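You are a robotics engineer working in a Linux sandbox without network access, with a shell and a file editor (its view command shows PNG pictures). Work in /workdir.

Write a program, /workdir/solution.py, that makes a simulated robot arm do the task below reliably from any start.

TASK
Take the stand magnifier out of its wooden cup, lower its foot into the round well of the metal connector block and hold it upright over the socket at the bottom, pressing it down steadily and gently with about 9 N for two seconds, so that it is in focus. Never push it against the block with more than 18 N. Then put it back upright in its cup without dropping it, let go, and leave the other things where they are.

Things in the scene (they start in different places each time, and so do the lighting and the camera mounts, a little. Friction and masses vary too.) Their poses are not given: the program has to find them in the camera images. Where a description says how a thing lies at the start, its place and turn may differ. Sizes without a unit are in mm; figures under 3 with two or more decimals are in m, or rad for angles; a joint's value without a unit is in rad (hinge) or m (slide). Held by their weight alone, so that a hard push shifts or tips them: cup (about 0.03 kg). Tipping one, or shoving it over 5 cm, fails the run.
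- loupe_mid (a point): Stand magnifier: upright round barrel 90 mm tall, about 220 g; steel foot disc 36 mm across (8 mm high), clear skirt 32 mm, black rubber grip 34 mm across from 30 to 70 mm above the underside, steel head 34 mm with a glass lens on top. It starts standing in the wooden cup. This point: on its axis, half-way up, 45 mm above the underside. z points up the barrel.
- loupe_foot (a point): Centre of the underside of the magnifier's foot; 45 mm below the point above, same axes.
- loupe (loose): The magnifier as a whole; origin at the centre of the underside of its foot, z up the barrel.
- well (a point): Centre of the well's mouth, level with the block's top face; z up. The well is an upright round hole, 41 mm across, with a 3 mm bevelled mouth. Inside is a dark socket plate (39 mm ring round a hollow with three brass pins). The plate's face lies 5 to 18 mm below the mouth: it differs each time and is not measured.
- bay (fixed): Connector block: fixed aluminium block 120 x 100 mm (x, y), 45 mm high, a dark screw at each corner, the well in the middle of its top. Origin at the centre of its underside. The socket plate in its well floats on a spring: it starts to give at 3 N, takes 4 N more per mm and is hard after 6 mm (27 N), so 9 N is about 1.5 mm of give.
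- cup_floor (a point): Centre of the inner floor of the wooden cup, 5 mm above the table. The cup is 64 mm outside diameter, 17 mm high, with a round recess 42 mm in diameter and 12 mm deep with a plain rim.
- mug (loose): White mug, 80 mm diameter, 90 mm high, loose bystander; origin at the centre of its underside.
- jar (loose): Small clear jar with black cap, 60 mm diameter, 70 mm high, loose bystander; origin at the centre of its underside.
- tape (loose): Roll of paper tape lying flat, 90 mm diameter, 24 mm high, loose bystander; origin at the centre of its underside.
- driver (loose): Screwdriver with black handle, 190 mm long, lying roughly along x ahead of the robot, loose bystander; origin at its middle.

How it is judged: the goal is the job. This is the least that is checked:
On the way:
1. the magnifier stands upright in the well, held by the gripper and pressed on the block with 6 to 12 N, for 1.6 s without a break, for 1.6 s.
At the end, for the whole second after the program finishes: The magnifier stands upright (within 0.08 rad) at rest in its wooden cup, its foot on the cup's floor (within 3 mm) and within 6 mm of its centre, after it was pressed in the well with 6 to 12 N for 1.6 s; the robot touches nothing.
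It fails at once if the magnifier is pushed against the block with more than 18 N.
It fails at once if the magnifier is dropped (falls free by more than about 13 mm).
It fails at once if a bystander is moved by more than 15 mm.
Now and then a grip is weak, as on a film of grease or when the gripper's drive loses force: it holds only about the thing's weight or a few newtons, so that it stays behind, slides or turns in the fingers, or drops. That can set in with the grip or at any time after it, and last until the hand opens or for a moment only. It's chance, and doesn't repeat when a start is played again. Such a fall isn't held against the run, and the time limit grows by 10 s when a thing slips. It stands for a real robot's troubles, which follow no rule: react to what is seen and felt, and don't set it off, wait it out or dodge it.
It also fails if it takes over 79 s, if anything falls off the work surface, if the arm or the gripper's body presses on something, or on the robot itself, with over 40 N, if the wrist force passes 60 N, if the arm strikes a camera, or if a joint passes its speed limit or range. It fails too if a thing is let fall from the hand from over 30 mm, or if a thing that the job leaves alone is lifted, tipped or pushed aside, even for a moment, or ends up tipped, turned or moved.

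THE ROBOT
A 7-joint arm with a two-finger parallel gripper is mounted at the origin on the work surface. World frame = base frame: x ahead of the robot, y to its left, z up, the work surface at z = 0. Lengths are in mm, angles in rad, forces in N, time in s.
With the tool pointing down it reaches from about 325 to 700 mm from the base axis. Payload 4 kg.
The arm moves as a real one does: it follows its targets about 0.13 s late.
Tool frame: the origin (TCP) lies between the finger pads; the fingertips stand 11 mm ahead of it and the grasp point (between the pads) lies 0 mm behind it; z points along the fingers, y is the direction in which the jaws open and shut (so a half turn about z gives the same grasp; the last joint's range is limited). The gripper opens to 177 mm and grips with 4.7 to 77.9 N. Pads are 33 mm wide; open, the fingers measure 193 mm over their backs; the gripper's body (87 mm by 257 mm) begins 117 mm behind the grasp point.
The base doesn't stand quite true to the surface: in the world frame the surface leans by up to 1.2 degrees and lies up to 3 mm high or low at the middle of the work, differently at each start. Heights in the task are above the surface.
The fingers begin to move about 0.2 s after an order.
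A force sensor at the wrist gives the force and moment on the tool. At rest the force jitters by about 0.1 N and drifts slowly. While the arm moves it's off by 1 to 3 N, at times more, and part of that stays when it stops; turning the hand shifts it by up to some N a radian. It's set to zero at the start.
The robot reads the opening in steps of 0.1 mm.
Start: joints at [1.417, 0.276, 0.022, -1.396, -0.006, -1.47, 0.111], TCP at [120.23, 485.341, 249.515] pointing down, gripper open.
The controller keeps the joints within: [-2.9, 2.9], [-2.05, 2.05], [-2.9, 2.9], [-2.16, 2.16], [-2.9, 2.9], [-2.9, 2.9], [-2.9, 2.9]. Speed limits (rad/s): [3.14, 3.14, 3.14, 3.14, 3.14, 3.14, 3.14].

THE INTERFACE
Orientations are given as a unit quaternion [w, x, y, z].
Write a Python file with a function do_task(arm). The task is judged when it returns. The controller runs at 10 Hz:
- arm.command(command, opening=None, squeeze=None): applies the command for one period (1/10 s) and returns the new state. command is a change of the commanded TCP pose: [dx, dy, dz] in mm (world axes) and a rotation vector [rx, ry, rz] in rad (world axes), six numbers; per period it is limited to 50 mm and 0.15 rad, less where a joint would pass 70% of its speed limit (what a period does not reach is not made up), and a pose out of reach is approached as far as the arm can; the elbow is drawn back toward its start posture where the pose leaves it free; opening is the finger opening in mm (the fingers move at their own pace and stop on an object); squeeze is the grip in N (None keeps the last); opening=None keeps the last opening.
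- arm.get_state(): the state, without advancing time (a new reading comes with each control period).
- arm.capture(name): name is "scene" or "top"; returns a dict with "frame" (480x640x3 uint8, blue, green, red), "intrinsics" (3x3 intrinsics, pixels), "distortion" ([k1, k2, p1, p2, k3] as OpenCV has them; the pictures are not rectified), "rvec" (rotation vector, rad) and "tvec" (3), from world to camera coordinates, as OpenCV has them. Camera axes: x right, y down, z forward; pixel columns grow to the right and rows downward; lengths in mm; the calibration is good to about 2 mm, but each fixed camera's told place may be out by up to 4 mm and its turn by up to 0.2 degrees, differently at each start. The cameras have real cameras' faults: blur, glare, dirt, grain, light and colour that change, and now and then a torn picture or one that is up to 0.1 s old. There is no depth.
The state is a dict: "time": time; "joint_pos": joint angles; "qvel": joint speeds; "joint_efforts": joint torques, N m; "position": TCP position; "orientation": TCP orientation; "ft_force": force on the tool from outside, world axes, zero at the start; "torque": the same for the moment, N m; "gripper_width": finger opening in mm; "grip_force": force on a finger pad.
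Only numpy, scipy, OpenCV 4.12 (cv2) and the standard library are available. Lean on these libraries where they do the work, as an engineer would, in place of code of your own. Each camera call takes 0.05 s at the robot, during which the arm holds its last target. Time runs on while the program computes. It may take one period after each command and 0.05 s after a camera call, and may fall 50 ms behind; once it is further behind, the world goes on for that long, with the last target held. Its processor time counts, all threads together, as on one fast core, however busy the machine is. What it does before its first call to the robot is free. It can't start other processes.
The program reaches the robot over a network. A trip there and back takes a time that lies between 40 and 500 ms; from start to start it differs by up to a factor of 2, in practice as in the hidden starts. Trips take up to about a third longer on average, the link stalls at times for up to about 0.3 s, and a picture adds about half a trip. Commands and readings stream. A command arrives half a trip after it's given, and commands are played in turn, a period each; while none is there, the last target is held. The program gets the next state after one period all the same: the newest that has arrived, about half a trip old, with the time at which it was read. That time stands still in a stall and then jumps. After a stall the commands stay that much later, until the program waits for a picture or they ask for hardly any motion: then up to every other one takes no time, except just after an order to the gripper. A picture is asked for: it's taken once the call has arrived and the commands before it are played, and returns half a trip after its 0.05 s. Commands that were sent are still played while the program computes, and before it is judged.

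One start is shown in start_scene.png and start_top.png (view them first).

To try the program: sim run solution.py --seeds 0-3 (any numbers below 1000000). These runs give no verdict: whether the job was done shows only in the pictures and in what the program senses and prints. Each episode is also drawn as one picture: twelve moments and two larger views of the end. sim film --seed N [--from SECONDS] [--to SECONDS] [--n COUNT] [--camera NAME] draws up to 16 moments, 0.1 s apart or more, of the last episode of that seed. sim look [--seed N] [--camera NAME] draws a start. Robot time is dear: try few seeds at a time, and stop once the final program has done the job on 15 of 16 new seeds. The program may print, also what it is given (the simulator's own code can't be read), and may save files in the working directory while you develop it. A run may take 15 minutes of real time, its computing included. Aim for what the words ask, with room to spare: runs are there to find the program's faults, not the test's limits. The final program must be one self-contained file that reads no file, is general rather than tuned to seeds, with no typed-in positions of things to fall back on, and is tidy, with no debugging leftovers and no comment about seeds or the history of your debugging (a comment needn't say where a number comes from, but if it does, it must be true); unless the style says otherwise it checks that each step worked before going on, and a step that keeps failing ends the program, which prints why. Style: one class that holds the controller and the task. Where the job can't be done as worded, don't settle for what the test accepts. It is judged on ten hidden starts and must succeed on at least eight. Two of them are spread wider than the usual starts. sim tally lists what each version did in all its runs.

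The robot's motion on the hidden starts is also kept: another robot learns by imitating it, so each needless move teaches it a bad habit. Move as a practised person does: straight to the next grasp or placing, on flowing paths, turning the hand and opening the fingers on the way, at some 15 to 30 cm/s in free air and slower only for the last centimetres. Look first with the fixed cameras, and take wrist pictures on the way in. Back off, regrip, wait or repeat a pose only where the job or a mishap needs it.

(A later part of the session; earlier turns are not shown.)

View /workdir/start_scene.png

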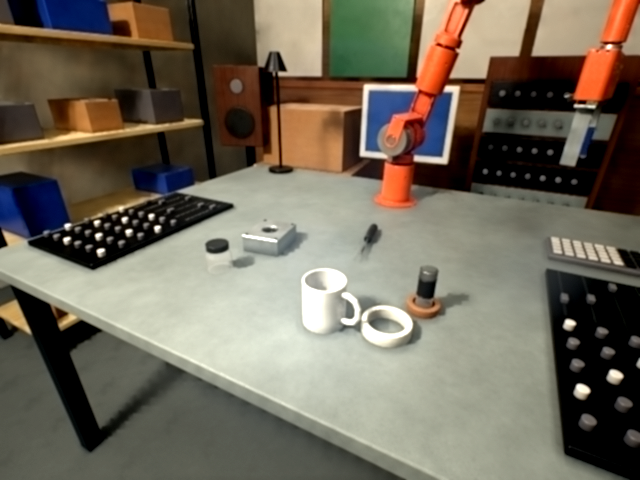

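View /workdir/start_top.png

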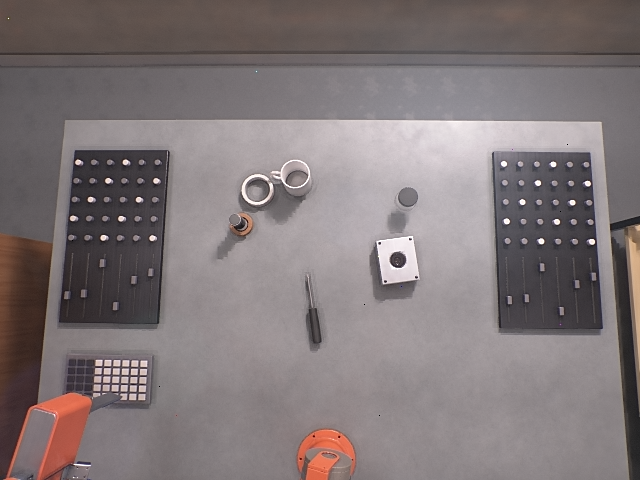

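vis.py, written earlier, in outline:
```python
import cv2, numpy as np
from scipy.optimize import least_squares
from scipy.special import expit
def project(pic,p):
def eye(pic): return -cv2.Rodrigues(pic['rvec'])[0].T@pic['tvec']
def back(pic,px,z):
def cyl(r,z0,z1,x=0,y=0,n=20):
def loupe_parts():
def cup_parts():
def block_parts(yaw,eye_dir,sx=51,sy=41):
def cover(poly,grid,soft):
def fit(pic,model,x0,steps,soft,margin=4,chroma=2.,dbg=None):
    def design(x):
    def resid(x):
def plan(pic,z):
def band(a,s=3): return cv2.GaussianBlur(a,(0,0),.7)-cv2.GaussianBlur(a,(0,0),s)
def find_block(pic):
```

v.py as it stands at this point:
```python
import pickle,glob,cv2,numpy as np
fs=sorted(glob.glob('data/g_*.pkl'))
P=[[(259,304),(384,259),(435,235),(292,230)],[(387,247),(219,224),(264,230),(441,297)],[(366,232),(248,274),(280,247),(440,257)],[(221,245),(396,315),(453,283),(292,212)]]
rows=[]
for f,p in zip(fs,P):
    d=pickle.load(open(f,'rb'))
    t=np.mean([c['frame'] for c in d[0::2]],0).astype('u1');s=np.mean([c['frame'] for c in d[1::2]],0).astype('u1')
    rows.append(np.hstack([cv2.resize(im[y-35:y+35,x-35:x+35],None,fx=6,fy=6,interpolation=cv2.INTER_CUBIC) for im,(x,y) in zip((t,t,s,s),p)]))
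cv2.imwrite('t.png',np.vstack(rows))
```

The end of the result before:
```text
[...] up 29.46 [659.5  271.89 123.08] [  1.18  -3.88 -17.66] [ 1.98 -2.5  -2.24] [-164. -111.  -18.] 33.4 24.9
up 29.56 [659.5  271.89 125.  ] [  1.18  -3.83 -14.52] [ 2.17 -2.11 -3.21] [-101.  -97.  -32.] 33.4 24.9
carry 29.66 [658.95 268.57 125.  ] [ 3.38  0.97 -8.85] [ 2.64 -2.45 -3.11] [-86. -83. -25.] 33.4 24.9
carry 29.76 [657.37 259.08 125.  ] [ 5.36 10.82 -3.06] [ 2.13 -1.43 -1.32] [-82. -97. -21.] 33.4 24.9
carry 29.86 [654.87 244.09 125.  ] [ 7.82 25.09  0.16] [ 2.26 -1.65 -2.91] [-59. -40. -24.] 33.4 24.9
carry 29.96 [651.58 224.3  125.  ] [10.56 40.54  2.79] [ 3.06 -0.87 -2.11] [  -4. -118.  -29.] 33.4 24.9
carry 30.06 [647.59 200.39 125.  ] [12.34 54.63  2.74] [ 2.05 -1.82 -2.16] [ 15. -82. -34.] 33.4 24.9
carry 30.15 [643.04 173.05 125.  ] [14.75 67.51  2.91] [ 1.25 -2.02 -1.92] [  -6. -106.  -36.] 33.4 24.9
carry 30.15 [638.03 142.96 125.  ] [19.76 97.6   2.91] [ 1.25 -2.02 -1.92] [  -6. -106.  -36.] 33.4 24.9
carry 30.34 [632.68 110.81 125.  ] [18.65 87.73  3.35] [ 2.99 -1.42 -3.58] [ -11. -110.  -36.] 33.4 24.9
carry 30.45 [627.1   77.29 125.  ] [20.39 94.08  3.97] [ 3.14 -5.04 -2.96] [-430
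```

```bash
cd /workdir; tail -n 62 o.txt | cut -c1-110; cat > v.py <<'E'
from vis import *
import pickle,glob
pics,log,xb,xc=pickle.load(open(sorted(glob.glob('data/e_*'))[-1],'rb'))
A=[];B=[]
for s,t in zip(pics[2::2],pics[3::2]):
    c=project(s,s['state']['position'])[0]
    A.append(cv2.resize(cv2.getRectSubPix(s['frame'],(96,120),tuple(c)),None,fx=4,fy=4,interpolation=cv2.INTER_CUBIC))
    B.append(t['frame'][:,130:514])
cv2.imwrite('t.png',np.vstack([np.hstack(A),np.hstack(B)]))
E
python3 v.py
```

View /workdir/t.png

View /workdir/pics/film_5_0.png

```text
cup 34.26 [ 583.31 -185.72   69.  ] [ 3.05 -1.67  4.  ] [ 2.29 -2.74 -2.  ] [ -74. -102.  -28.] 33.4 24.9
cup 34.35 [ 583.31 -185.72   68.5 ] [ 3.04 -1.68  4.04] [ 3.04 -2.54 -2.22] [ -81. -119.  -34.] 33.4 24.9
cup 34.39 [ 583.31 -185.72   68.  ] [ 3.04 -1.67  4.33] [ 2.46 -2.66 -2.29] [ -74. -116.  -34.] 33.4 24.9
cup 34.55 [ 583.31 -185.72   67.5 ] [ 3.05 -1.67  4.04] [ 2.32 -2.47 -1.76] [ -90. -105.  -28.] 33.4 24.9
cup 34.65 [ 583.31 -185.72   67.  ] [ 3.05 -1.66  4.03] [ 2.63 -2.39 -1.62] [ -74. -101.  -16.] 33.4 24.9
cup 34.75 [ 583.31 -185.72   66.5 ] [ 3.05 -1.67  4.04] [ 2.71 -2.24 -1.73] [-71. -96. -36.] 33.4 24.9
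cup 34.86 [ 583.31 -185.72   66.  ] [ 3.04 -1.67  3.99] [ 2.56 -2.04 -1.91] [ -82. -111.  -36.] 33.4 24.9
cup 34.96 [ 583.31 -185.72   65.5 ] [ 3.05 -1.66  3.99] [ 2.73 -2.72 -2.31] [ -81. -112.  -38.] 33.4 24.9
cup 35.04 [ 583.31 -185.72   65.  ] [ 3.04 -1.67  4.07] [ 2.68 -2.04 -2.29] [ -72. -106.  -23.] 33.4 24.9
cup 35.16 [ 583.31 -185.72   64.5 ] [ 3.04 -1.67  4.  ] [ 2.91 -2.69 -2.55] [ -82. -101.  -24.] 33.4 24.9
cup 35.25 [ 583.31 -185.72   64.  ] [ 3.04 -1.67  4.03] [ 2.23 -2.59 -1.82] [ -79. -100.  -35.] 33.4 24.9
cup 35.34 [ 583.31 -185.72   63.5 ] [ 3.04 -1.67  4.08] [ 2.5  -2.47 -1.86] [-86. -99. -33.] 33.4 24.9
cup 35.46 [ 583.31 -185.72   63.  ] [ 3.04 -1.67  4.  ] [ 2.12 -2.6  -2.17] [ -76. -103.  -34.] 33.4 24.9
cup 35.56 [ 583.31 -185.72   62.5 ] [ 3.05 -1.67  3.99] [ 2.43 -3.   -2.11] [-96. -99. -42.] 33.4 24.9
cup 35.66 [ 583.31 -185.72   62.  ] [ 3.04 -1.67  3.99] [ 2.64 -2.48 -2.32] [ -90. -114.  -29.] 33.4 24.9
cup 35.76 [ 583.31 -185.72   61.5 ] [ 3.04 -1.67  4.  ] [ 2.73 -2.42 -2.25] [-83. -97. -34.] 33.4 24.9
cup 35.86 [ 583.31 -185.72   61.  ] [ 3.04 -1.67  4.  ] [ 1.88 -2.49 -2.18] [-82. -71. -24.] 33.4 24.9
cup 35.95 [ 583.31 -185.72   60.5 ] [ 3.04 -1.67  4.03] [ 2.27 -2.25 -1.78] [-78. -93. -20.] 33.4 24.9
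cup 36.05 [ 583.31 -185.72   60.  ] [ 3.04 -1.67  4.03] [ 2.52 -2.64 -1.7 ] [ -70. -106.  -34.] 33.4 24.9
cup 36.16 [ 583.31 -185.72   59.5 ] [ 3.03 -1.66  3.99] [ 2.37 -2.33 -1.96] [ -80. -109.  -29.] 33.4 24.9
cup 36.25 [ 583.31 -185.72   59.  ] [ 3.04 -1.68  4.03] [ 2.73 -2.33 -2.03] [ -67. -109.  -26.] 33.4 24.9
cup 36.35 [ 583.31 -185.72   58.5 ] [ 3.05 -1.67  4.04] [ 2.13 -2.81 -2.21] [-78. -95. -30.] 33.4 24.9
cup 36.46 [ 583.31 -185.72   58.  ] [ 3.04 -1.67  4.  ] [ 2.32 -2.52 -2.15] [-67. -94. -19.] 33.4 24.9
cup 36.56 [ 583.31 -185.72   57.5 ] [ 3.03 -1.67  3.99] [ 2.75 -2.4  -2.31] [-80. -98. -35.] 33.4 24.9
cup 36.65 [ 583.31 -185.72   57.  ] [ 3.04 -1.68  4.04] [ 2.13 -2.38 -2.49] [-70. -77. -26.] 33.4 24.9
cup 36.75 [ 583.31 -185.72   56.5 ] [ 3.04 -1.66  4.04] [ 1.98 -2.45 -2.35] [-79. -86. -33.] 33.4 24.9
cup 36.85 [ 583.31 -185.72   56.  ] [ 3.04 -1.66  4.03] [ 2.25 -2.38 -1.75] [ -66. -100.  -27.] 33.4 24.9
cup 36.96 [ 583.31 -185.72   55.5 ] [ 3.04 -1.66  3.99] [ 2.73 -2.09 -1.86] [-66. -96. -26.] 33.4 24.9
cup 37.06 [ 583.31 -185.72   55.  ] [ 3.04 -1.67  3.99] [ 2.8  -2.37 -2.45] [ -85. -102.  -26.] 33.4 24.9
cup 37.14 [ 583.31 -185.72   54.5 ] [ 3.04 -1.67  4.08] [ 2.43 -2.51 -1.81] [-81. -91. -14.] 33.4 24.9
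cup 37.25 [ 583.31 -185.72   54.  ] [ 3.04 -1.67  4.03] [ 2.58 -2.81 -2.06] [-101. -102.  -35.] 33.4 24.9
cup 37.35 [ 583.31 -185.72   53.5 ] [ 3.04 -1.67  4.03] [ 2.38 -2.65 -2.04] [-100. -101.  -33.] 33.4 24.9
cup 37.44 [ 583.31 -185.72   53.  ] [ 3.03 -1.68  4.42] [ 2.58 -2.59  0.23] [-12. -92. -29.] 33.4 24.9
cup 37.55 [ 583.31 -185.72   52.5 ] [ 3.03 -1.71  4.87] [ 2.94 -2.63  2.59] [  54. -105.  -37.] 33.4 24.9
hold 37.65 [ 583.31 -185.72   52.5 ] [ 3.06 -1.74  4.82] [ 2.06 -2.21  6.62] [209. 101. -25.] 33.4 24.9
hold 37.75 [ 583.31 -185.72   52.5 ] [ 3.08 -1.76  4.77] [ 1.69 -2.07  9.  ] [327. 273. -16.] 33.4 24.9
hold 37.86 [ 583.31 -185.72   52.5 ] [ 3.1  -1.79  4.75] [ 0.76 -1.56 11.02] [459. 394. -26.] 33.4 25.0
hold 37.96 [ 583.31 -185.72   52.5 ] [ 3.1  -1.8   4.74] [ 1.04 -1.47 11.65] [507. 451. -17.] 33.4 25.0
hold 38.05 [ 583.31 -185.72   52.5 ] [ 3.11 -1.79  4.74] [ 0.71 -1.52 11.81] [507. 460. -15.] 33.4 25.0
hold 38.15 [ 583.31 -185.72   52.5 ] [ 3.12 -1.79  4.74] [ 0.66 -1.6  12.  ] [449. 500. -28.] 33.4 25.0
hold 38.26 [ 583.31 -185.72   52.5 ] [ 3.12 -1.78  4.73] [ 0.66 -1.32 11.96] [451. 510. -28.] 33.4 25.0
hold 38.35 [ 583.31 -185.72   52.5 ] [ 3.13 -1.79  4.74] [ 0.77 -1.58 12.25] [430. 525. -26.] 33.4 25.0
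hold 38.46 [ 583.31 -185.72   52.5 ] [ 3.12 -1.79  4.73] [ 0.81 -1.39 12.39] [484. 520. -21.] 33.4 25.0
hold 38.56 [ 583.31 -185.72   52.5 ] [ 3.12 -1.79  4.73] [ 0.76 -1.59 12.37] [502. 545. -29.] 33.4 25.0
open 38.66 [ 583.31 -185.72   52.5 ] [ 3.13 -1.79  4.72] [ 0.47 -1.19 12.66] [502. 555. -18.] 33.4 25.0
open 38.76 [ 583.31 -185.72   52.5 ] [ 3.13 -1.8   4.73] [ 0.73 -1.58 12.76] [499. 570. -22.] 33.4 25.0
open 38.85 [ 583.31 -185.72   52.5 ] [ 3.13 -1.8   4.72] [ 0.63 -1.45 12.37] [502. 566. -19.] 33.4 25.0
open 38.96 [ 583.31 -185.72   52.5 ] [ 3.95 -2.12  2.61] [ 3.17 -1.76 -0.44] [ -74. -110.  -23.] 42.9 0.0
open 39.06 [ 583.31 -185.72   52.5 ] [ 3.73 -2.03  2.2 ] [ 2.36 -2.01  0.18] [-76. -75. -29.] 57.1 0.0
open 39.16 [ 583.31 -185.72   52.5 ] [ 3.69 -2.01  2.1 ] [ 2.23 -1.87  0.18] [-66. -82. -26.] 59.7 0.0
open 39.26 [ 583.31 -185.72   52.5 ] [ 3.7  -2.01  2.08] [ 2.39 -1.75  0.18] [-65. -79. -20.] 59.9 0.0
open 39.35 [ 583.31 -185.72   52.5 ] [ 3.7  -2.    2.08] [ 2.2  -1.88  0.22] [-67. -87. -29.] 60.0 0.0
up 39.45 [ 583.31 -185.72   55.23] [ 3.46 -1.91 -0.65] [ 1.9  -2.25  0.45] [-77. -74. -17.] 60.0 0.0
up 39.55 [ 583.31 -185.72   62.64] [ 3.13 -1.79 -8.06] [ 2.54 -2.17 -0.16] [-84. -97. -22.] 60.0 0.0
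up 39.66 [ 583.31 -185.72   73.56] [  1.32  -1.24 -18.99] [ 2.72 -2.14  0.23] [ -82. -113.  -35.] 60.0 0.0
up 39.76 [ 583.31 -185.72   86.82] [ -0.91  -0.78 -28.83] [ 1.77 -3.25 -0.91] [-86. -69. -28.] 60.0 0.0
up 39.86 [ 583.31 -185.72  101.25] [  0.18  -1.1  -32.5 ] [ 2.47 -2.53 -0.59] [ -91. -100.  -26.] 60.0 0.0
up 39.96 [ 583.31 -185.72  115.68] [  1.75  -1.38 -33.3 ] [ 1.83 -2.09 -0.27] [-105.  -97.  -30.] 60.0 0.0
up 40.04 [ 583.31 -185.72  128.94] [  2.36  -1.4  -34.37] [ 1.49 -1.5  -0.5 ] [-102.  -96.  -30.] 60.0 0.0
up 40.15 [ 583.31 -185.72  139.86] [  2.55  -1.26 -29.67] [ 1.98 -2.36 -0.41] [-103.  -93.  -29.] 60.0 0.0
up 40.25 [ 583.31 -185.72  147.27] [  2.65  -1.16 -23.38] [ 1.25 -2.27  1.13] [-98. -90. -28.] 60.0 0.0
up 40.36 [ 583.31 -185.72  150.  ] [  2.85  -1.4  -13.16] [ 2.96 -2.33  0.27] [ -80. -100.  -15.] 60.0 0.0
```

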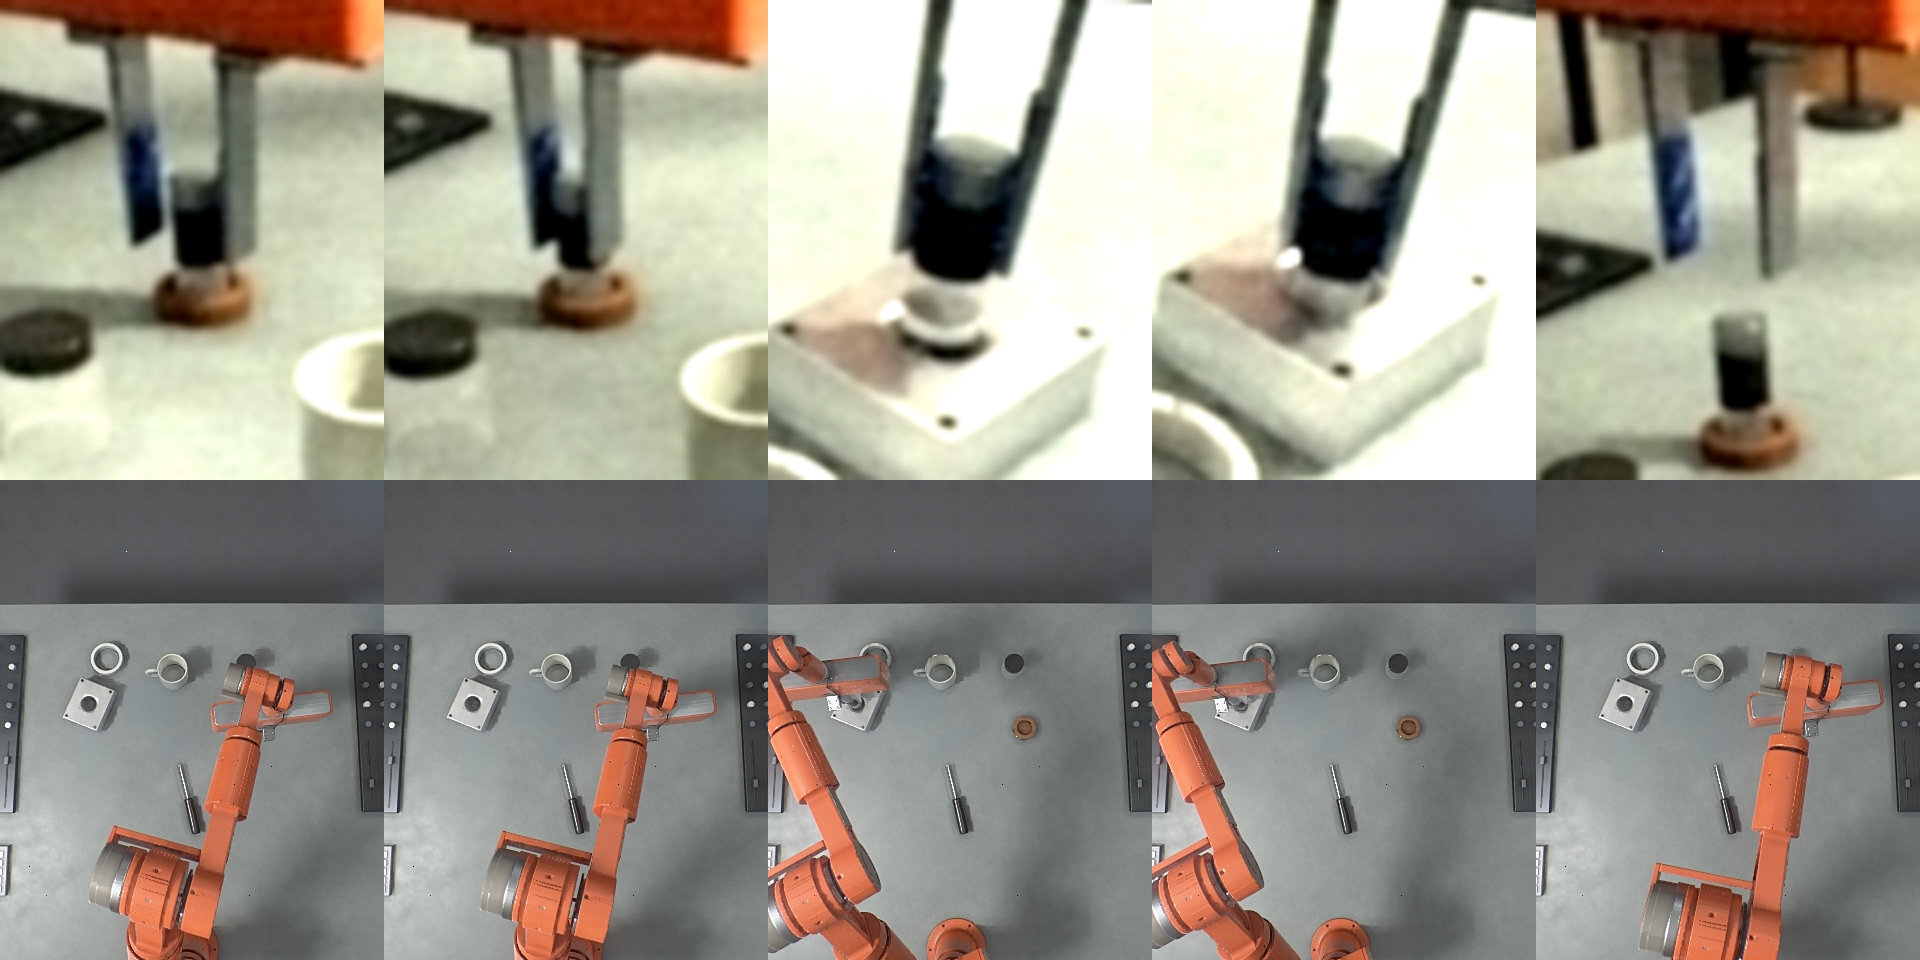

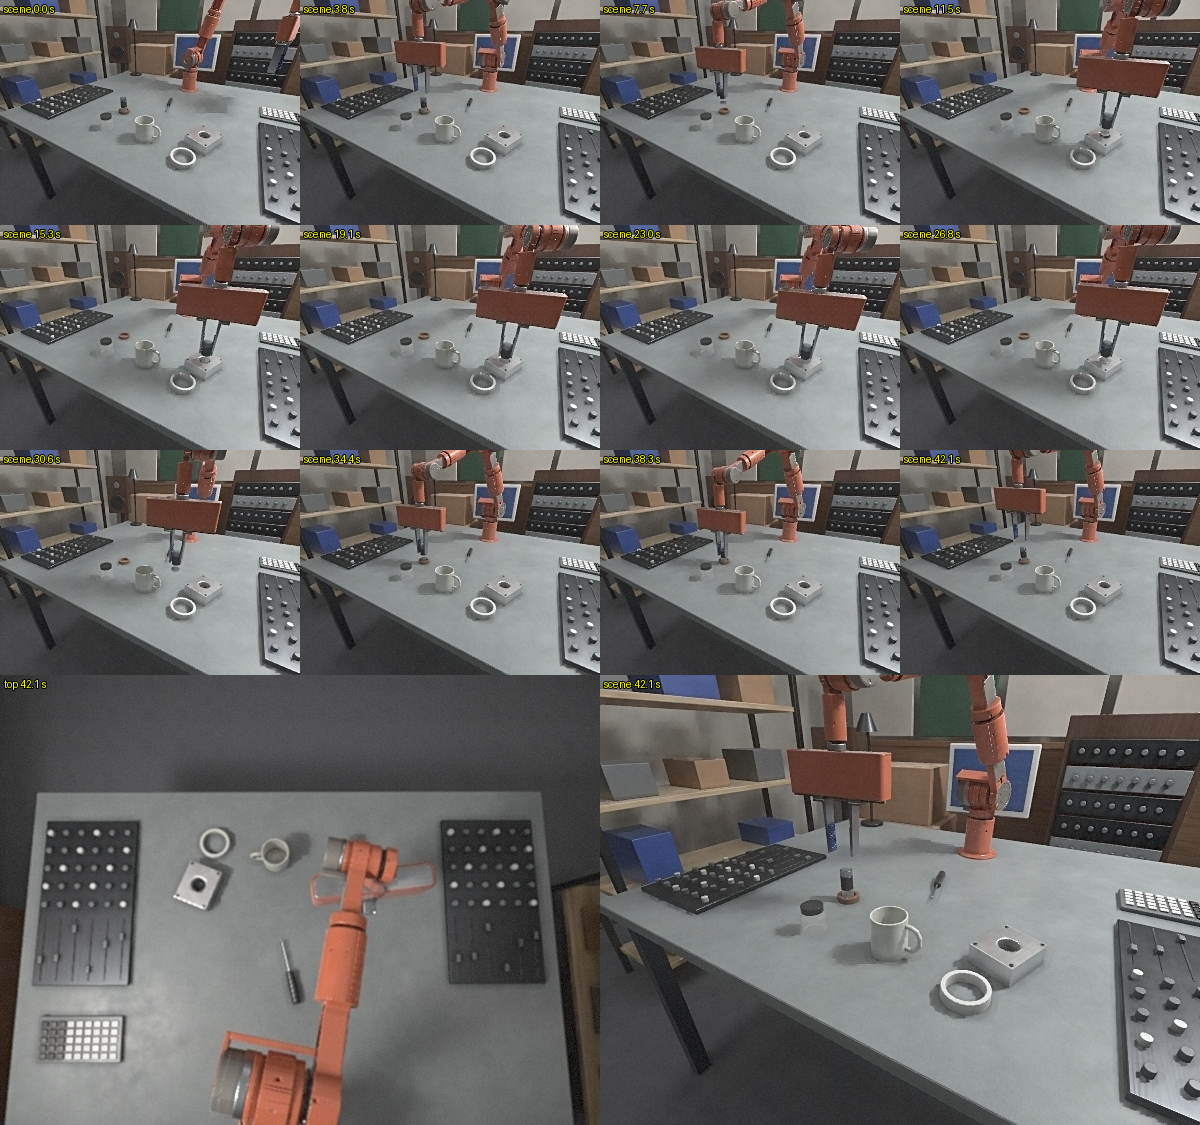

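```bash
cd /workdir; cat > solution.py <<'E'
"""Take the stand magnifier from its cup, press it on the socket in the well, and put it back.

The two fixed cameras find the things by fitting drawn shapes to the pictures. A Kalman filter
joins these sightings and also estimates the cameras' mounting errors and the lean of the table.
The last millimetres are done by touch. Units: mm, rad, N, s.
"""
import cv2
import numpy as np
from scipy.ndimage import gaussian_filter1d
from scipy.optimize import approx_fprime, least_squares
from scipy.spatial.transform import Rotation
from scipy.special import expit

UP = np.array([0.0, 0.0, 1.0])
PERIOD = 0.1

# The things
CUP_FLOOR, CUP_DEPTH = 5.0, 12.0
BLOCK_TOP = 45.0
MID_PLATE_DEPTH = 11.5
LOUPE_RADIUS, LOUPE_WEIGHT = 17.0, 2.2

# The robot and its motion
HOME = np.array([120.23, 485.341, 249.515])  # the controller's target at the start
SPEED, ACCELERATION, TURN_RATE = 280.0, 700.0, 0.9
INNER_REACH = 380.0
OPENING, SQUEEZE = 60.0, 22.0
GRASP_HEIGHT = 50.0  # TCP above the magnifier's foot
CARRY_HEIGHT = 112.0  # foot above the table, clear of the mug
HOVER = 45.0  # foot above a rim: clear of it even if the magnifier has slid in the fingers

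# Touch
TOUCH_FORCE, PRESS_FORCE, PRESS_TIME = 1.5, 9.0, 2.0
ATTEMPTS = 4

# The filter's state: each camera's shift and turn, the table's height and slopes, the places of cup
# and well, and the magnifier's foot (in the world, or in the tool frame while it is held).
CAMERA = {"top": slice(0, 6), "scene": slice(6, 12)}
TABLE, CUP, WELL, FOOT = slice(12, 15), slice(15, 17), slice(17, 19), slice(19, 22)
PRIOR_SIGMA = [2.2] * 3 + [0.002] * 3
PRIOR_SIGMA = np.array(PRIOR_SIGMA * 2 + [2.0, 0.01, 0.01] + [50.0] * 7)
WORK_MIDDLE = np.array([520.0, 0.0])

# The pictures
EDGE_BLUR = {"top": 0.45, "scene": 0.65}  # px
PLAN_CELL = 3.0
PLAN_X, PLAN_Y = np.arange(200, 860, PLAN_CELL), np.arange(-510, 510, PLAN_CELL)


class MagnifierJob:
    def __init__(self, arm):
        self.arm = arm
        self.state = arm.get_state()
        self.fresh = True
        at_home = np.linalg.norm(self.position - HOME) < 8
        self.target = HOME.copy() if at_home else self.position.copy()
        self.target_turn = self.turn
        self.drops = [0.0] * 3  # the latest downward steps, not yet felt at the wrist
        self.x = np.zeros(len(PRIOR_SIGMA))
        self.cov = np.diag(PRIOR_SIGMA ** 2)
        self.held = False
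        self.pressed = False
        self.seat = "cup"  # where the magnifier last stood
        self.grasp_turn = None
        self.zero_force = np.zeros(3)

    # ------------------------------------------------------------------ the task

    def run(self):
        self.survey()
        for _ in range(ATTEMPTS):
            if self.pick() and (self.pressed or self.press_in_well()) and self.put_back():
                self.say("done")
                return
            self.recover()
        raise RuntimeError("the magnifier keeps slipping")

    def survey(self):
        """Find the cup with the magnifier, and the block, before moving."""
        for _ in range(ATTEMPTS):
            top, scene = self.steady_picture("top"), self.steady_picture("scene")
            cup, block = self.spot_cup(top), self.spot_block(top)
            if cup is None or block is None:
                continue
            self.x[CUP], self.x[WELL] = cup, block[:2]
            yaw = self.sight_block(top, block[2])
            if yaw is not None and self.sight_cup(top, full=True):
                break
        else:
            raise RuntimeError("cannot find the cup and the block in the top picture")
        self.sight_cup(scene, full=True)
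        self.sight_block(scene, yaw)
        self.set_foot(self.cup, [0.7, 0.7, 0.2])

        # Jaws across the scene camera's line of sight, so that it sees the magnifier between them.
        view = 2 * self.bearing(scene, self.well()) + self.bearing(scene, self.cup())
        self.grasp_turn = self.hand_turn(-UP, np.cross(UP, view))

    def pick(self):
        """Grasp the standing magnifier from above."""
        grasp = self.foot() + GRASP_HEIGHT * UP
        above = grasp + 95 * UP
        if np.linalg.norm((self.target - grasp)[:2]) < 8:
            self.move([grasp], self.grasp_turn, opening=OPENING)
        else:
            rise = [np.r_[self.target[:2], above[2]]] if self.target[2] < above[2] - 30 else []
            self.move(rise + [above, grasp], self.grasp_turn, opening=OPENING)
        return self.close()

    def press_in_well(self):
        """Carry the magnifier to the well, find the way in and press it on the socket."""
        if not self.carry(self.well):
            return False
        nudges = self.search_pattern(4.5)
        aside = np.zeros(3)
        for _ in range(8):
            outcome = self.lower(self.well, aside, self.well_lead, -26) and self.press()
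            if outcome == "done":
                self.pressed, self.seat = True, "well"
                return True
            if not self.gripping():
                return False
            if outcome == "slid":
                self.say("the magnifier slides in the fingers: gripping it anew in the well")
                if not self.regrip_in_well():
                    return False
                aside = (self.foot() - self.well()) * [1, 1, 0]
            elif outcome == "rim":
                self.say("on the rim of the well: trying beside it")
                self.move([self.target + 4 * UP])
                aside = next(nudges)
            else:
                break
        raise RuntimeError("cannot press the magnifier on the socket")

    def put_back(self):
        """Carry the magnifier to its cup, stand it on the floor and let go."""
        if not self.carry(self.cup):
            return False
        nudges = self.search_pattern(3.5)
        aside = np.zeros(3)
        for _ in range(7):
            if not self.lower(self.cup, aside, self.cup_lead, -10):
                return False
            if self.height_over(self.cup) < CUP_DEPTH / 2:
                break
            self.say("on the rim of the cup: trying beside it")
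            self.move([self.target + 7 * UP])
            aside = next(nudges)
        else:
            raise RuntimeError("cannot get the magnifier into its cup")
        self.release("cup")
        self.move([self.target + 85 * UP])
        self.settle()
        return self.stands_in_seat()

    def recover(self):
        """Find the magnifier again after it has left the hand."""
        self.say("the magnifier is not in the hand")
        self.held = False
        self.step(opening=OPENING)
        self.settle()
        if not self.stands_in_seat():
            raise RuntimeError("cannot find the magnifier")

    def say(self, text):
        print(f"{self.state['time']:5.1f} s: {text}")

    # ------------------------------------------------------------------ handling

    def close(self):
        """Close the fingers on the magnifier and note how it sits in the hand."""
        self.step(opening=0.0, squeeze=SQUEEZE)
        for _ in range(15):
            width = self.state["gripper_width"]
            self.step()
            if self.fresh and width < OPENING - 10 and abs(self.state["gripper_width"] - width) < 0.3:
                break
        if not self.gripping():
            return False
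        origin, into_hand = self.position, self.turn.inv()
        jaw = self.turn.apply([0, 1, 0])
        # The jaws centre the magnifier, and may push the light cup along with it.
        self.set_foot(lambda x: into_hand.apply(x[FOOT] - origin) * [1, 0, 1], [0.5, 0.3, 0.3])
        if self.seat == "cup":
            self.cov[CUP, CUP] += 4 * np.outer(jaw[:2], jaw[:2]) + 0.3 * np.eye(2)
        self.held = True
        return True

    def gripping(self):
        return abs(self.state["gripper_width"] - 2 * LOUPE_RADIUS) < 4

    def release(self, seat):
        """Take the load off the standing magnifier and open the fingers."""
        ease = self.position + 0.3 * UP
        self.step(np.r_[self.target[:2], ease[2] - 0.6], opening=OPENING)
        self.set_foot(self.foot, [0.7, 0.7, 0.5])
        self.held, self.seat = False, seat
        for _ in range(15):
            self.step()
            if self.state["gripper_width"] > 2 * LOUPE_RADIUS + 6:
                return
        raise RuntimeError("the fingers do not open")

    def regrip_in_well(self):
        self.release("well")
        self.set_foot(lambda x: np.r_[x[FOOT][:2], self.well(x)[2] - MID_PLATE_DEPTH], [0.5, 0.5, 4])
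        return self.pick()

    def carry(self, place):
        """Lift the magnifier straight out, bring it over a place and look at it there."""
        offset = self.position - self.foot()
        rim = place() + (CUP_DEPTH * UP if place == self.cup else 0)
        hover = rim + HOVER * UP + offset
        top = self.table_height(rim[:2]) + CARRY_HEIGHT + offset[2]
        lifted = np.r_[self.target[:2], max(top, self.target[2] + 90)]
        arrival = np.r_[hover[:2], max(top, hover[2] + 20)]
        way = [lifted, arrival, hover] if np.linalg.norm(lifted - arrival) > 60 else [arrival, hover]
        if not self.move(way, keep=self.gripping):
            return False
        self.settle()
        for _ in range(3):
            if not self.gripping():
                return False
            scene = self.picture("scene")
            if self.sight_held(scene):
                break
        else:
            self.say("cannot see the magnifier in the hand: going on by touch")
            self.cov[FOOT, FOOT] += np.diag([0, 0, 10.0 ** 2])
        if place == self.cup:
            self.sight_cup(scene, full=False)
        return True

    def height_over(self, place):
        return (self.foot() - place())[2]

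    def height_doubt(self, place):
        """How far the foot's height over a place may be off."""
        slope = approx_fprime(self.x, lambda x: (self.foot(x) - place(x))[2], 1e-6)
        return 1.5 + 2.5 * np.sqrt(slope @ self.cov @ slope)

    def well_lead(self, height, doubt):
        """Short while the foot can meet the hard rim, longer once only the sprung plate is left."""
        return 1.5 if height > -3 - doubt / 2 else 2.6

    def cup_lead(self, height, doubt):
        return 2.8 if height > 3 else 1.6

    @staticmethod
    def search_pattern(radius):
        while True:
            for angle in np.radians([0, 180, 60, 240, 120, 300]):
                yield radius * np.array([np.cos(angle), np.sin(angle), 0])

    def lower(self, place, aside, lead, lowest):
        """Lower the foot at a place until it touches. The target never leads the last free reading
        by more than lead(), which bounds the force whatever the link's delay."""
        doubt = self.height_doubt(place)
        rim = place() + (CUP_DEPTH * UP if place == self.cup else 0)
        goal = rim + aside + doubt * UP + self.position - self.foot()
        if self.target[2] > goal[2] + 8:
            self.zero_force = self.state["ft_force"]
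            self.move([np.r_[goal[:2], (self.target[2] + goal[2]) / 2], goal], end_speed=10.0,
                      keep=lambda: self.gripping() and self.force[2] < 4)
        elif np.linalg.norm((goal - self.target)[:2]) > 1:
            self.move([np.r_[goal[:2], self.target[2]]])
        for _ in range(150):
            height = self.height_over(place)
            if not self.gripping() or height < lowest - doubt:
                return False
            force = self.force
            if force[2] > TOUCH_FORCE:
                return True
            if self.fresh and np.linalg.norm(force) < 1.2:
                self.zero_force = self.zero_force + force * (0.25 if height > -2 else 0.1)
            ahead = lead(height, doubt)
            drop = np.clip(self.target[2] - self.position[2] + ahead, 0, 0.4 * ahead)
            self.step(self.target - drop * UP + self.give_way(force))
        return False

    def give_way(self, force):
        """A small step away from a bevel or a wall that pushes sideways."""
        side = force * [1, 1, 0]
        excess = np.linalg.norm(side) - 1.0 - 0.18 * max(force[2], 0)
        if excess <= 0 or not self.fresh:
            return np.zeros(3)
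        return side / np.linalg.norm(side) * min(0.2 + 0.3 * excess, 0.6)

    def press(self):
        """Bring the force to PRESS_FORCE and hold it. Returns "done", "rim", "slid" or None."""
        doubt = self.height_doubt(self.well)
        touch_z, touch_force = self.position[2], self.force[2]
        since, looked = None, False
        for _ in range(120):
            force, now = self.force, self.state["time"]
            if not self.gripping():
                return None
            aside = self.give_way(force)
            near_rim = self.height_over(self.well) > -3 - doubt
            if near_rim and (aside.any() or force[2] < TOUCH_FORCE):
                touch_z, touch_force = self.position[2], force[2]  # still sliding down the bevel
            give = touch_z - self.position[2]
            if give > 4.5:
                return "slid"
            if abs(force[2] - PRESS_FORCE) > 1.5:
                since = None
            elif since is None:
                since = now
            elif now - since > 0.25 and near_rim and give < 0.14 * (force[2] - max(touch_force, 3)):
                return "rim"
            elif now - since > PRESS_TIME:
                self.say(f"pressed with {force[2]:.1f} N for {now - since:.1f} s")
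                return "done"
            elif now - since > 0.9 and not looked:
                looked = True
                self.sight_cup(self.picture("top"), full=False)
            stiffness = 5.0 if near_rim else 3.0
            coming = force[2] + stiffness * sum(self.drops)
            drop = np.clip(0.5 * (PRESS_FORCE - coming) / stiffness, -1.0, 0.4) if self.fresh else 0
            if since is not None:
                drop *= 0.4
            self.step(self.target - drop * UP + aside)
        return None

    # ------------------------------------------------------------------ motion

    @property
    def position(self):
        return np.asarray(self.state["position"])

    @property
    def turn(self):
        return Rotation.from_quat(self.state["orientation"], scalar_first=True)

    @property
    def force(self):
        return self.state["ft_force"] - self.zero_force

    def hand_turn(self, along, jaw):
        """The hand's orientation with the fingers along a direction; the nearer of the two."""
        jaw = jaw / np.linalg.norm(jaw)
        turns = [Rotation.from_matrix(np.c_[np.cross(y, along), y, along]) for y in (jaw, -jaw)]
        return min(turns, key=lambda turn: (turn * self.target_turn.inv()).magnitude())

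    def step(self, target=None, turn=None, **gripper):
        target = self.target if target is None else target
        turn = self.target_turn if turn is None else turn
        shift, before = target - self.target, self.state["time"]
        self.state = self.arm.command(np.r_[shift, (turn * self.target_turn.inv()).as_rotvec()], **gripper)
        self.fresh = self.state["time"] > before
        self.target, self.target_turn = target, turn
        self.drops = self.drops[1:] + [-shift[2]]

    def settle(self):
        """Let the arm catch up with its target, then take its place as the target."""
        for count in range(15):
            before = self.position
            self.step()
            near = np.linalg.norm(self.position - self.target) < 2.5 or count > 6
            if self.fresh and near and np.linalg.norm(self.position - before) < 0.8:
                break
        if np.linalg.norm(self.position - self.target) > 2.5:
            self.target = self.position.copy()

    def move(self, waypoints, turn=None, end_speed=0.0, keep=lambda: True, **gripper):
        """Flow through waypoints with rounded corners, turning the hand on the way.
        Brakes and returns False as soon as keep() fails."""
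        corners = [self.target]
        for point in waypoints:
            middle = (corners[-1] + point) / 2
            radius = np.linalg.norm(middle[:2])
            if radius < min(INNER_REACH, np.linalg.norm(point[:2]) - 10):
                corners.append(middle * [INNER_REACH / radius, INNER_REACH / radius, 1])
            corners.append(point)
        along = np.r_[0, np.cumsum(np.linalg.norm(np.diff(corners, axis=0), axis=1) + 1e-6)]
        count = int(along[-1]) + 20
        path = np.array([np.interp(np.linspace(0, along[-1], count), along, c) for c in np.transpose(corners)])
        padded = np.pad(path, ((0, 0), (count - 1, count - 1)), "reflect", reflect_type="odd")
        path = gaussian_filter1d(padded, min(22.0, count / 6), axis=1)[:, count - 1:2 * count - 1].T

        # The fastest pace that keeps speed, acceleration and turning within bounds.
        start_turn = self.target_turn
        spin = np.zeros(3) if turn is None else (turn * start_turn.inv()).as_rotvec()
        spacing = np.linalg.norm(np.diff(path, axis=0), axis=1) + 1e-9
        run = np.r_[0, np.cumsum(spacing)]
        bend = np.linalg.norm(np.gradient(np.gradient(path, run, axis=0), run, axis=0), axis=1)
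        fastest = min(SPEED, TURN_RATE * run[-1] / (1.5 * np.linalg.norm(spin) + 1e-6))
        limit = np.minimum(fastest ** 2, 1.4 * ACCELERATION / (bend + 1e-9))
        limit[[0, -1]] = 0, end_speed ** 2
        gaps = run[:, None] - run
        speed = np.sqrt((limit + 2 * ACCELERATION * np.where(gaps > 0, gaps, -0.55 * gaps)).min(axis=1))
        times = np.r_[0, np.cumsum(2 * spacing / (speed[1:] + speed[:-1]))]

        for time in np.linspace(0, times[-1], int(np.ceil(times[-1] / PERIOD)) + 1)[1:]:
            share = min(1.0, np.interp(time, times, run) / (0.9 * run[-1]))
            before = self.target
            self.step(np.array([np.interp(time, times, c) for c in path.T]),
                      Rotation.from_rotvec(spin * share ** 2 * (3 - 2 * share)) * start_turn, **gripper)
            gripper = {}
            if not keep():
                pace = (self.target - before) * [1, 1, 0]
                for factor in (0.6, 0.25):
                    self.step(self.target + factor * pace)
                return False
        return True

    # ------------------------------------------------------------------ the filter

    def table_height(self, xy, x=None):
        return (self.x if x is None else x)[TABLE] @ np.r_[1, xy - WORK_MIDDLE]

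    def cup(self, x=None):
        """Centre of the cup's floor."""
        x = self.x if x is None else x
        return np.r_[x[CUP], self.table_height(x[CUP], x) + CUP_FLOOR]

    def well(self, x=None):
        """Centre of the well's mouth."""
        x = self.x if x is None else x
        return np.r_[x[WELL], self.table_height(x[WELL], x) + BLOCK_TOP]

    def foot(self, x=None):
        """Centre of the magnifier's underside, in the world."""
        x = self.x if x is None else x
        return self.position + self.turn.apply(x[FOOT]) if self.held else x[FOOT].copy()

    def set_foot(self, value, sigma):
        """Replace the foot's entry by value(state), uncertain by a further sigma."""
        change = np.eye(len(self.x))
        change[FOOT] = approx_fprime(self.x, value, 1e-6)
        self.x[FOOT] = value(self.x)
        self.cov = change @ self.cov @ change.T
        self.cov[FOOT, FOOT] += np.diag(np.square(sigma))

    def apparent(self, pic, point, x=None):
        """Where a camera, with its mounting error, takes a point to be."""
        error = (self.x if x is None else x)[CAMERA[pic["name"]]]
        return point + error[:3] + np.cross(error[3:], point - pic["eye"])

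    def update(self, pic, point, seen, sigma):
        """Take in that point(state) was seen at a place, to sigma px; False if it is implausible."""
        def pixel(x):
            return self.project(pic, self.apparent(pic, point(x), x))[0]

        slope = approx_fprime(self.x, pixel, 1e-6)
        surprise = self.project(pic, seen)[0] - pixel(self.x)
        weight = np.linalg.inv(slope @ self.cov @ slope.T + np.eye(2) * np.square(sigma))
        if surprise @ weight @ surprise > 20:
            return False
        gain = self.cov @ slope.T @ weight
        self.x = self.x + gain @ surprise
        self.cov = self.cov - gain @ slope @ self.cov
        return True

    # ------------------------------------------------------------------ sightings

    def sight_cup(self, pic, full):
        parts = self.cup_shape() + (self.loupe_shape() if full else [self.cylinder(19, 0, 0)])
        seen, match = self.locate(pic, parts, self.apparent(pic, self.cup()))
        return match > 0.45 and self.update(pic, self.cup, seen, 0.25)

    def sight_block(self, pic, yaw):
        """Returns the block's turn about the vertical, or None if it is not made out."""
        centre = self.apparent(pic, self.well())
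        view = pic["eye"] - centre
        if pic["name"] == "top":
            (dx, dy, yaw), match = self.fit(
                pic, lambda p: [part + centre + [p[0], p[1], 0] for part in self.block_shape(p[2], view)],
                [[0, 0, yaw]], [1, 1, 0.02], reach=1)
            seen, sigma = centre + [dx, dy, 0], 0.15
        else:
            (seen, match), sigma = self.locate(pic, self.block_shape(yaw, view), centre), 0.35
        return yaw if match > 0.35 and self.update(pic, self.well, seen, sigma) else None

    def sight_held(self, scene):
        """Measure where the magnifier hangs, and whether it has slid in the fingers."""
        hand, foot = self.apparent(scene, self.position), self.apparent(scene, self.foot())
        axes = self.picture_axes(scene, foot)
        far, near = sorted((self.finger_shape(side) for side in (-1, 1)),
                           key=lambda parts: -np.linalg.norm(parts[0].mean(axis=0) + hand - scene["eye"]))
        loupe = self.loupe_shape()

        def model(p):
            shift = p[:2] @ axes
            return ([part + hand + shift for part in far]
                    + [part + foot + shift - p[2] * UP for part in loupe]
                    + [part + hand + shift for part in near])

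        found, match = self.fit(scene, model, [[0, 0, slide] for slide in range(-8, 48, 4)], [1, 1, 1], reach=3)
        if match < 0.4:
            return False
        seen = foot + found[:2] @ axes - found[2] * UP
        slide = foot[2] - seen[2]
        if abs(slide) > 5:
            self.say(f"the magnifier has slid {slide:.0f} mm in the fingers")
        self.cov[FOOT, FOOT] += np.diag([0.03 * slide, 0, 1 + abs(slide)]) ** 2
        return self.update(scene, self.foot, seen, 0.25)

    def stands_in_seat(self):
        """Is the magnifier upright where it last stood?"""
        if self.seat == "cup":
            self.set_foot(self.cup, [2, 2, 0.3])
        elif self.seat == "well":
            self.set_foot(lambda x: self.well(x) - MID_PLATE_DEPTH * UP, [1.5, 1.5, 4])
        for _ in range(3):
            scene = self.picture("scene")
            seen, match = self.locate(scene, self.loupe_shape()[1:], self.apparent(scene, self.foot()))
            if match > 0.4 and self.update(scene, self.foot, seen, 0.3):
                return True
        return False

    def spot_block(self, top):
        """The block's rough place and turn, from its bright face with the dark well and screws."""
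        detail = self.band_pass(self.plan_view(top, BLOCK_TOP).mean(axis=2))
        detail /= np.sqrt(cv2.GaussianBlur(detail ** 2, (0, 0), 3) + 9)
        x, y = np.mgrid[-30:31, -30:31] * PLAN_CELL
        found = []
        for yaw in np.radians(np.arange(-90, 90, 6)):
            a, b = np.abs(x * np.cos(yaw) + y * np.sin(yaw)), np.abs(y * np.cos(yaw) - x * np.sin(yaw))
            face = np.where((a < 60) & (b < 50), 1, 0.5) * (np.hypot(a, b) > 21) * (np.hypot(a - 52, b - 42) > 4)
            found.append((*self.best_match(detail, self.band_pass(np.float32(face))), yaw))
        match, *pose = max(found)
        return pose if match > 0.4 else None

    def spot_cup(self, top):
        """The cup's rough place, from its ring of warm colour."""
        warmth = self.plan_view(top, CUP_FLOOR + CUP_DEPTH) @ np.float32([-0.6, -0.4, 1])
        radius = np.hypot(*np.mgrid[-17:18, -17:18]) * PLAN_CELL
        ring = cv2.GaussianBlur(np.float32((radius > 20) & (radius < 32)), (0, 0), 1)
        match, *place = self.best_match(warmth, ring)
        return place if match > 0.5 else None

    # ------------------------------------------------------------------ shapes: convex parts, far to near

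    @staticmethod
    def cylinder(radius, low, high, centre=(0, 0), sides=20):
        angle = np.linspace(0, 2 * np.pi, sides, endpoint=False)
        ring = centre + radius * np.c_[np.cos(angle), np.sin(angle)]
        return np.vstack([np.c_[ring, np.full(sides, z)] for z in (low, high)])

    def loupe_shape(self):
        """Foot, grip, head, head's top and lens; the clear skirt is left out."""
        return [self.cylinder(*size) for size in
                ((18, 6, 8), (17, 30, 70), (17, 70, 90), (17, 90, 90), (14, 90, 90))]

    def cup_shape(self):
        return [self.cylinder(*size) for size in ((32, -5, 12), (32, 12, 12), (21, 12, 12))]

    def block_shape(self, yaw, view):
        turn = Rotation.from_rotvec(yaw * UP)
        signs = np.array([[1, 1], [-1, 1], [-1, -1], [1, -1]])
        face = np.c_[signs * [60, 50], np.zeros(4)]
        sides = [np.array([a, b, a - BLOCK_TOP * UP, b - BLOCK_TOP * UP])
                 for a, b in zip(face, np.roll(face, 1, axis=0))
                 if turn.apply(a + b) @ view > 0.1 * np.linalg.norm(a + b) * np.linalg.norm(view)]
        screws = [self.cylinder(3.7, 0, 0, sign * [52, 42], sides=8) for sign in signs]
        parts = sides + [face] + screws + [self.cylinder(23.5, 0, 0), self.cylinder(20.5, -3, -3)]
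        return [turn.apply(part) for part in parts]

    def finger_shape(self, side):
        inner = self.state["gripper_width"] / 2
        return [self.turn.apply([[x, side * y, z] for x in (-16.5, 16.5)
                                 for y in (inner, inner + 8) for z in (-70, 11)])]

    # ------------------------------------------------------------------ pictures

    def picture(self, name):
        pic = dict(self.arm.capture(name), name=name)
        pic["eye"] = -cv2.Rodrigues(pic["rvec"])[0].T @ np.ravel(pic["tvec"])
        self.state = self.arm.get_state()
        return pic

    def steady_picture(self, name):
        return self.picture(name)

    @staticmethod
    def project(pic, points):
        points = np.reshape(points, (-1, 3)).astype(float)
        return cv2.projectPoints(points, pic["rvec"], pic["tvec"], pic["intrinsics"], pic["distortion"])[0][:, 0]

    @staticmethod
    def bearing(pic, point):
        level = (point - pic["eye"]) * [1, 1, 0]
        return level / np.linalg.norm(level)

    def picture_axes(self, pic, point):
        """The two directions in which a camera sees a point move."""
        if pic["name"] == "top":
            return np.eye(3)[:2]
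        return np.array([np.cross(self.bearing(pic, point), UP), UP])

    def plan_view(self, pic, height):
        """The picture laid out on a level plane, rows along x and columns along y."""
        x, y = np.meshgrid(PLAN_X[::6], PLAN_Y[::6], indexing="ij")
        coarse = self.project(pic, np.dstack([x, y, np.full_like(x, height)])).reshape(*x.shape, 2)
        rows, columns = np.float32(np.mgrid[:len(PLAN_X), :len(PLAN_Y)] / 6)
        options = dict(interpolation=cv2.INTER_LINEAR, borderMode=cv2.BORDER_REPLICATE)
        pixels = cv2.remap(np.float32(coarse), columns, rows, **options)
        return np.float32(cv2.remap(pic["frame"], pixels, None, **options))

    @staticmethod
    def band_pass(image):
        return cv2.GaussianBlur(image, (0, 0), 0.7) - cv2.GaussianBlur(image, (0, 0), 3)

    @staticmethod
    def best_match(plan, template):
        _, match, _, (column, row) = cv2.minMaxLoc(cv2.matchTemplate(plan, template, cv2.TM_CCOEFF_NORMED))
        return match, PLAN_X[row + len(template) // 2], PLAN_Y[column + len(template) // 2]

    def locate(self, pic, parts, guess):
        """Where near a guess a rigid shape is seen, and how well it matches."""
        axes = self.picture_axes(pic, guess)
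        shift, match = self.fit(pic, lambda p: [part + guess + p @ axes for part in parts], [[0, 0]], [1, 1], reach=6)
        return guess + shift @ axes, match

    def fit(self, pic, model, starts, steps, reach):
        """Fit model(parameters) to a picture, each part in the plain colour that suits it best.
        The first two parameters shift the model and are first searched for, up to reach px.
        Returns the parameters and the share of the picture's detail that they explain."""
        starts, steps = np.array(starts, float), np.array(steps, float)
        outline = np.int32(np.vstack([self.project(pic, np.vstack(model(start))) for start in starts]))
        margin = reach + 10
        low, high = outline.min(axis=0) - margin, outline.max(axis=0) + margin
        width, height = (int(size) for size in high - low + 1)
        patch = cv2.getRectSubPix(pic["frame"], (width, height), tuple(map(float, (low + high) / 2)))
        detail = self.band_pass(np.float32(cv2.cvtColor(patch, cv2.COLOR_BGR2YCrCb)) * np.float32([1, 2, 2]))
        grid = np.float32(np.mgrid[:height, :width][::-1].reshape(2, -1))

        def region(outlines):
            mask = cv2.fillConvexPoly(np.zeros((height, width), np.uint8), cv2.convexHull(outlines - low), 1)
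            return np.nonzero(cv2.dilate(mask, cv2.getStructuringElement(cv2.MORPH_ELLIPSE, (7, 7))))

        def draw(parameters):
            uncovered, layers = 1.0, []
            for part in reversed(model(parameters)):
                hull = cv2.convexHull(np.float32(self.project(pic, part) - low))[:, 0]
                normal = (np.roll(hull, -1, axis=0) - hull)[:, ::-1] * np.float32([1, -1])
                normal /= np.linalg.norm(normal, axis=1, keepdims=True) + 1e-6
                outside = (normal @ grid - (normal * hull).sum(axis=1, keepdims=True)).max(axis=0)
                layers.append(uncovered * expit(np.clip(-outside / EDGE_BLUR[pic["name"]], -15, 15)))
                uncovered = uncovered - layers[-1]
            drawn = self.band_pass(np.stack(layers, axis=1).reshape(height, width, -1))
            return drawn.reshape(height, width, -1)[rows, columns].astype(float)

        def misfit(parameters, weight):
            layers, seen = draw(parameters) * weight, detail[rows, columns] * weight
            colours = np.linalg.solve(layers.T @ layers + 1e-3 * np.eye(layers.shape[1]), layers.T @ seen)
            return seen - layers @ colours

        rows, columns = region(outline)
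        shifts = np.mgrid[-reach:reach + 1, -reach:reach + 1].reshape(2, -1).T
        shifted = detail[rows + shifts[:, 1:], columns + shifts[:, :1]]
        explained = np.array([np.square(np.linalg.qr(draw(start))[0].T @ shifted).sum(axis=(1, 2)) for start in starts])
        explained /= np.sqrt(np.square(shifted).sum(axis=(1, 2)) + 1)
        which, shift = np.unravel_index(explained.argmax(), explained.shape)
        best = starts[which]
        slope = approx_fprime(best, lambda p: self.project(pic, model(p)[0].mean(axis=0))[0], 0.01)
        best[:2] += np.linalg.solve(slope[:, :2], shifts[shift])

        rows, columns = region(np.int32(self.project(pic, np.vstack(model(best)))))
        for _ in range(2):
            error = np.linalg.norm(misfit(best, 1.0), axis=1, keepdims=True)
            weight = 1 / np.sqrt(1 + (error / (4 * np.median(error) + 2)) ** 2)

            def residual(move):
                return misfit(best + move * steps, weight).ravel()

            best = best + steps * least_squares(
                residual, np.zeros(len(best)), lambda move: approx_fprime(move, residual, 0.05),
                bounds=(-3, 3), x_scale=2, ftol=2e-3, max_nfev=5).x
        return best, 1 - np.square(misfit(best, 1.0)).sum() / (np.square(detail[rows, columns]).sum() + 1)


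def do_task(arm):
    job = MagnifierJob(arm)
    try:
        job.run()
    except RuntimeError as reason:
        job.say(f"stopped: {reason}")
E
cat > t2.py <<'E'
from solution import *
import pickle,glob,time
np.set_printoptions(precision=2,suppress=True,linewidth=200)
class Fake:
    def __init__(s,d): s.d=d; s.st=dict(time=0,position=HOME,orientation=[0,.786,.618,0],gripper_width=177)
    def get_state(s): return s.st
    def capture(s,n): return s.d[n]
class J(MagnifierJob):
    def fit(s,pic,*a,**k):
        t=time.time();r=super().fit(pic,*a,**k);print('  ',pic['name'],r[0],'%.2f'%r[1],'%.2fs'%(time.time()-t));return r
if __name__=='__main__':
  for f in sorted(glob.glob('data/g_*.pkl')):
    d=pickle.load(open(f,'rb'))
    j=J(Fake(dict(top=d[0],scene=d[1])));j.survey();print(j.cup(),j.well(),j.x[:15])
  pics,log,xb,xc=pickle.load(open(sorted(glob.glob('data/e_*'))[-1],'rb'))
  a=Fake(dict(top=pics[0],scene=pics[1]));j=J(a);j.survey()
  j.state=pics[4]['state'];j.step=lambda *a,**k:None;j.close()
  a.d=dict(scene=pics[6],top=pics[7]);a.st=pics[6]['state']
  print(j.sight_held(j.picture('scene')),j.foot()-j.well(),j.position,j.height_doubt(j.well), 'true height',j.position[2]-102.6)
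  print(j.cup(),j.sight_cup(j.picture('top'),False),j.cup())
E
OMP_NUM_THREADS=1 python3 t2.py
```

```text
   top [1.3  0.49 0.06] 0.76 0.76s
   top [-2.23 -0.24] 0.69 0.22s
   scene [ 3.35 -5.57] 0.77 0.50s
   scene [ 0.4  -2.52] 0.75 0.41s
[402.51 190.87   3.5 ] [ 532.13 -150.8    43.56] [-0.33 -0.85  0.13 -0.    0.   -0.    0.34  0.86 -1.83  0.   -0.   -0.   -1.4   0.    0.  ]
   top [ 0.66 -1.16 -0.39] 0.77 0.47s
   top [-0.59  0.17] 0.73 0.13s
   scene [2.1  7.42] 0.71 0.18s
   scene [-2.43 10.7 ] 0.50 1.72s
[ 580.09 -186.85    5.62] [642.99 268.76  51.47] [ 1.48  0.5   0.29  0.   -0.   -0.   -1.5  -0.49  2.63 -0.    0.    0.    2.42  0.01  0.01]
   top [-0.06 -0.01 -0.33] 0.78 0.29s
   top [ 1.19 -0.82] 0.76 0.27s
   scene [ 4.24 -3.26] 0.70 0.23s
   scene [-2.71  3.07] 0.71 0.33s
[ 630.79 -128.5     3.11] [503.35 192.39  46.68] [ 1.01 -0.41  1.02 -0.   -0.   -0.   -1.02  0.41 -1.28  0.   -0.   -0.   -0.21 -0.    0.01]
   top [-0.58  0.56  0.36] 0.86 0.48s
   top [2.33 2.1 ] 0.75 0.26s
   scene [-6.44 -6.26] 0.66 0.24s
   scene [ 1.31 -0.5 ] 0.47 0.28s
[596.78 283.09   2.5 ] [ 392.24 -195.13   45.37] [-0.46  1.7   0.68  0.    0.    0.    0.47 -1.71 -1.72 -0.   -0.    0.   -0.86 -0.   -0.01]
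   top [ 0.66 -1.16 -0.39] 0.77 0.75s
   top [-0.59  0.17] 0.73 0.53s
   scene [2.1  7.42] 0.71 0.97s
   scene [-2.43 10.7 ] 0.50 3.11s
   scene [-1.19  4.08  2.74] 0.50 0.87s
True [ 1.56 -0.72  8.37] [650.69 269.98 110.38] 4.537296573112581 true height 7.781332125723026
   top [-0.22 -0.15] 0.71 0.11s
[ 579.69 -185.81    5.68] True [ 579.6  -185.94    5.66]
```

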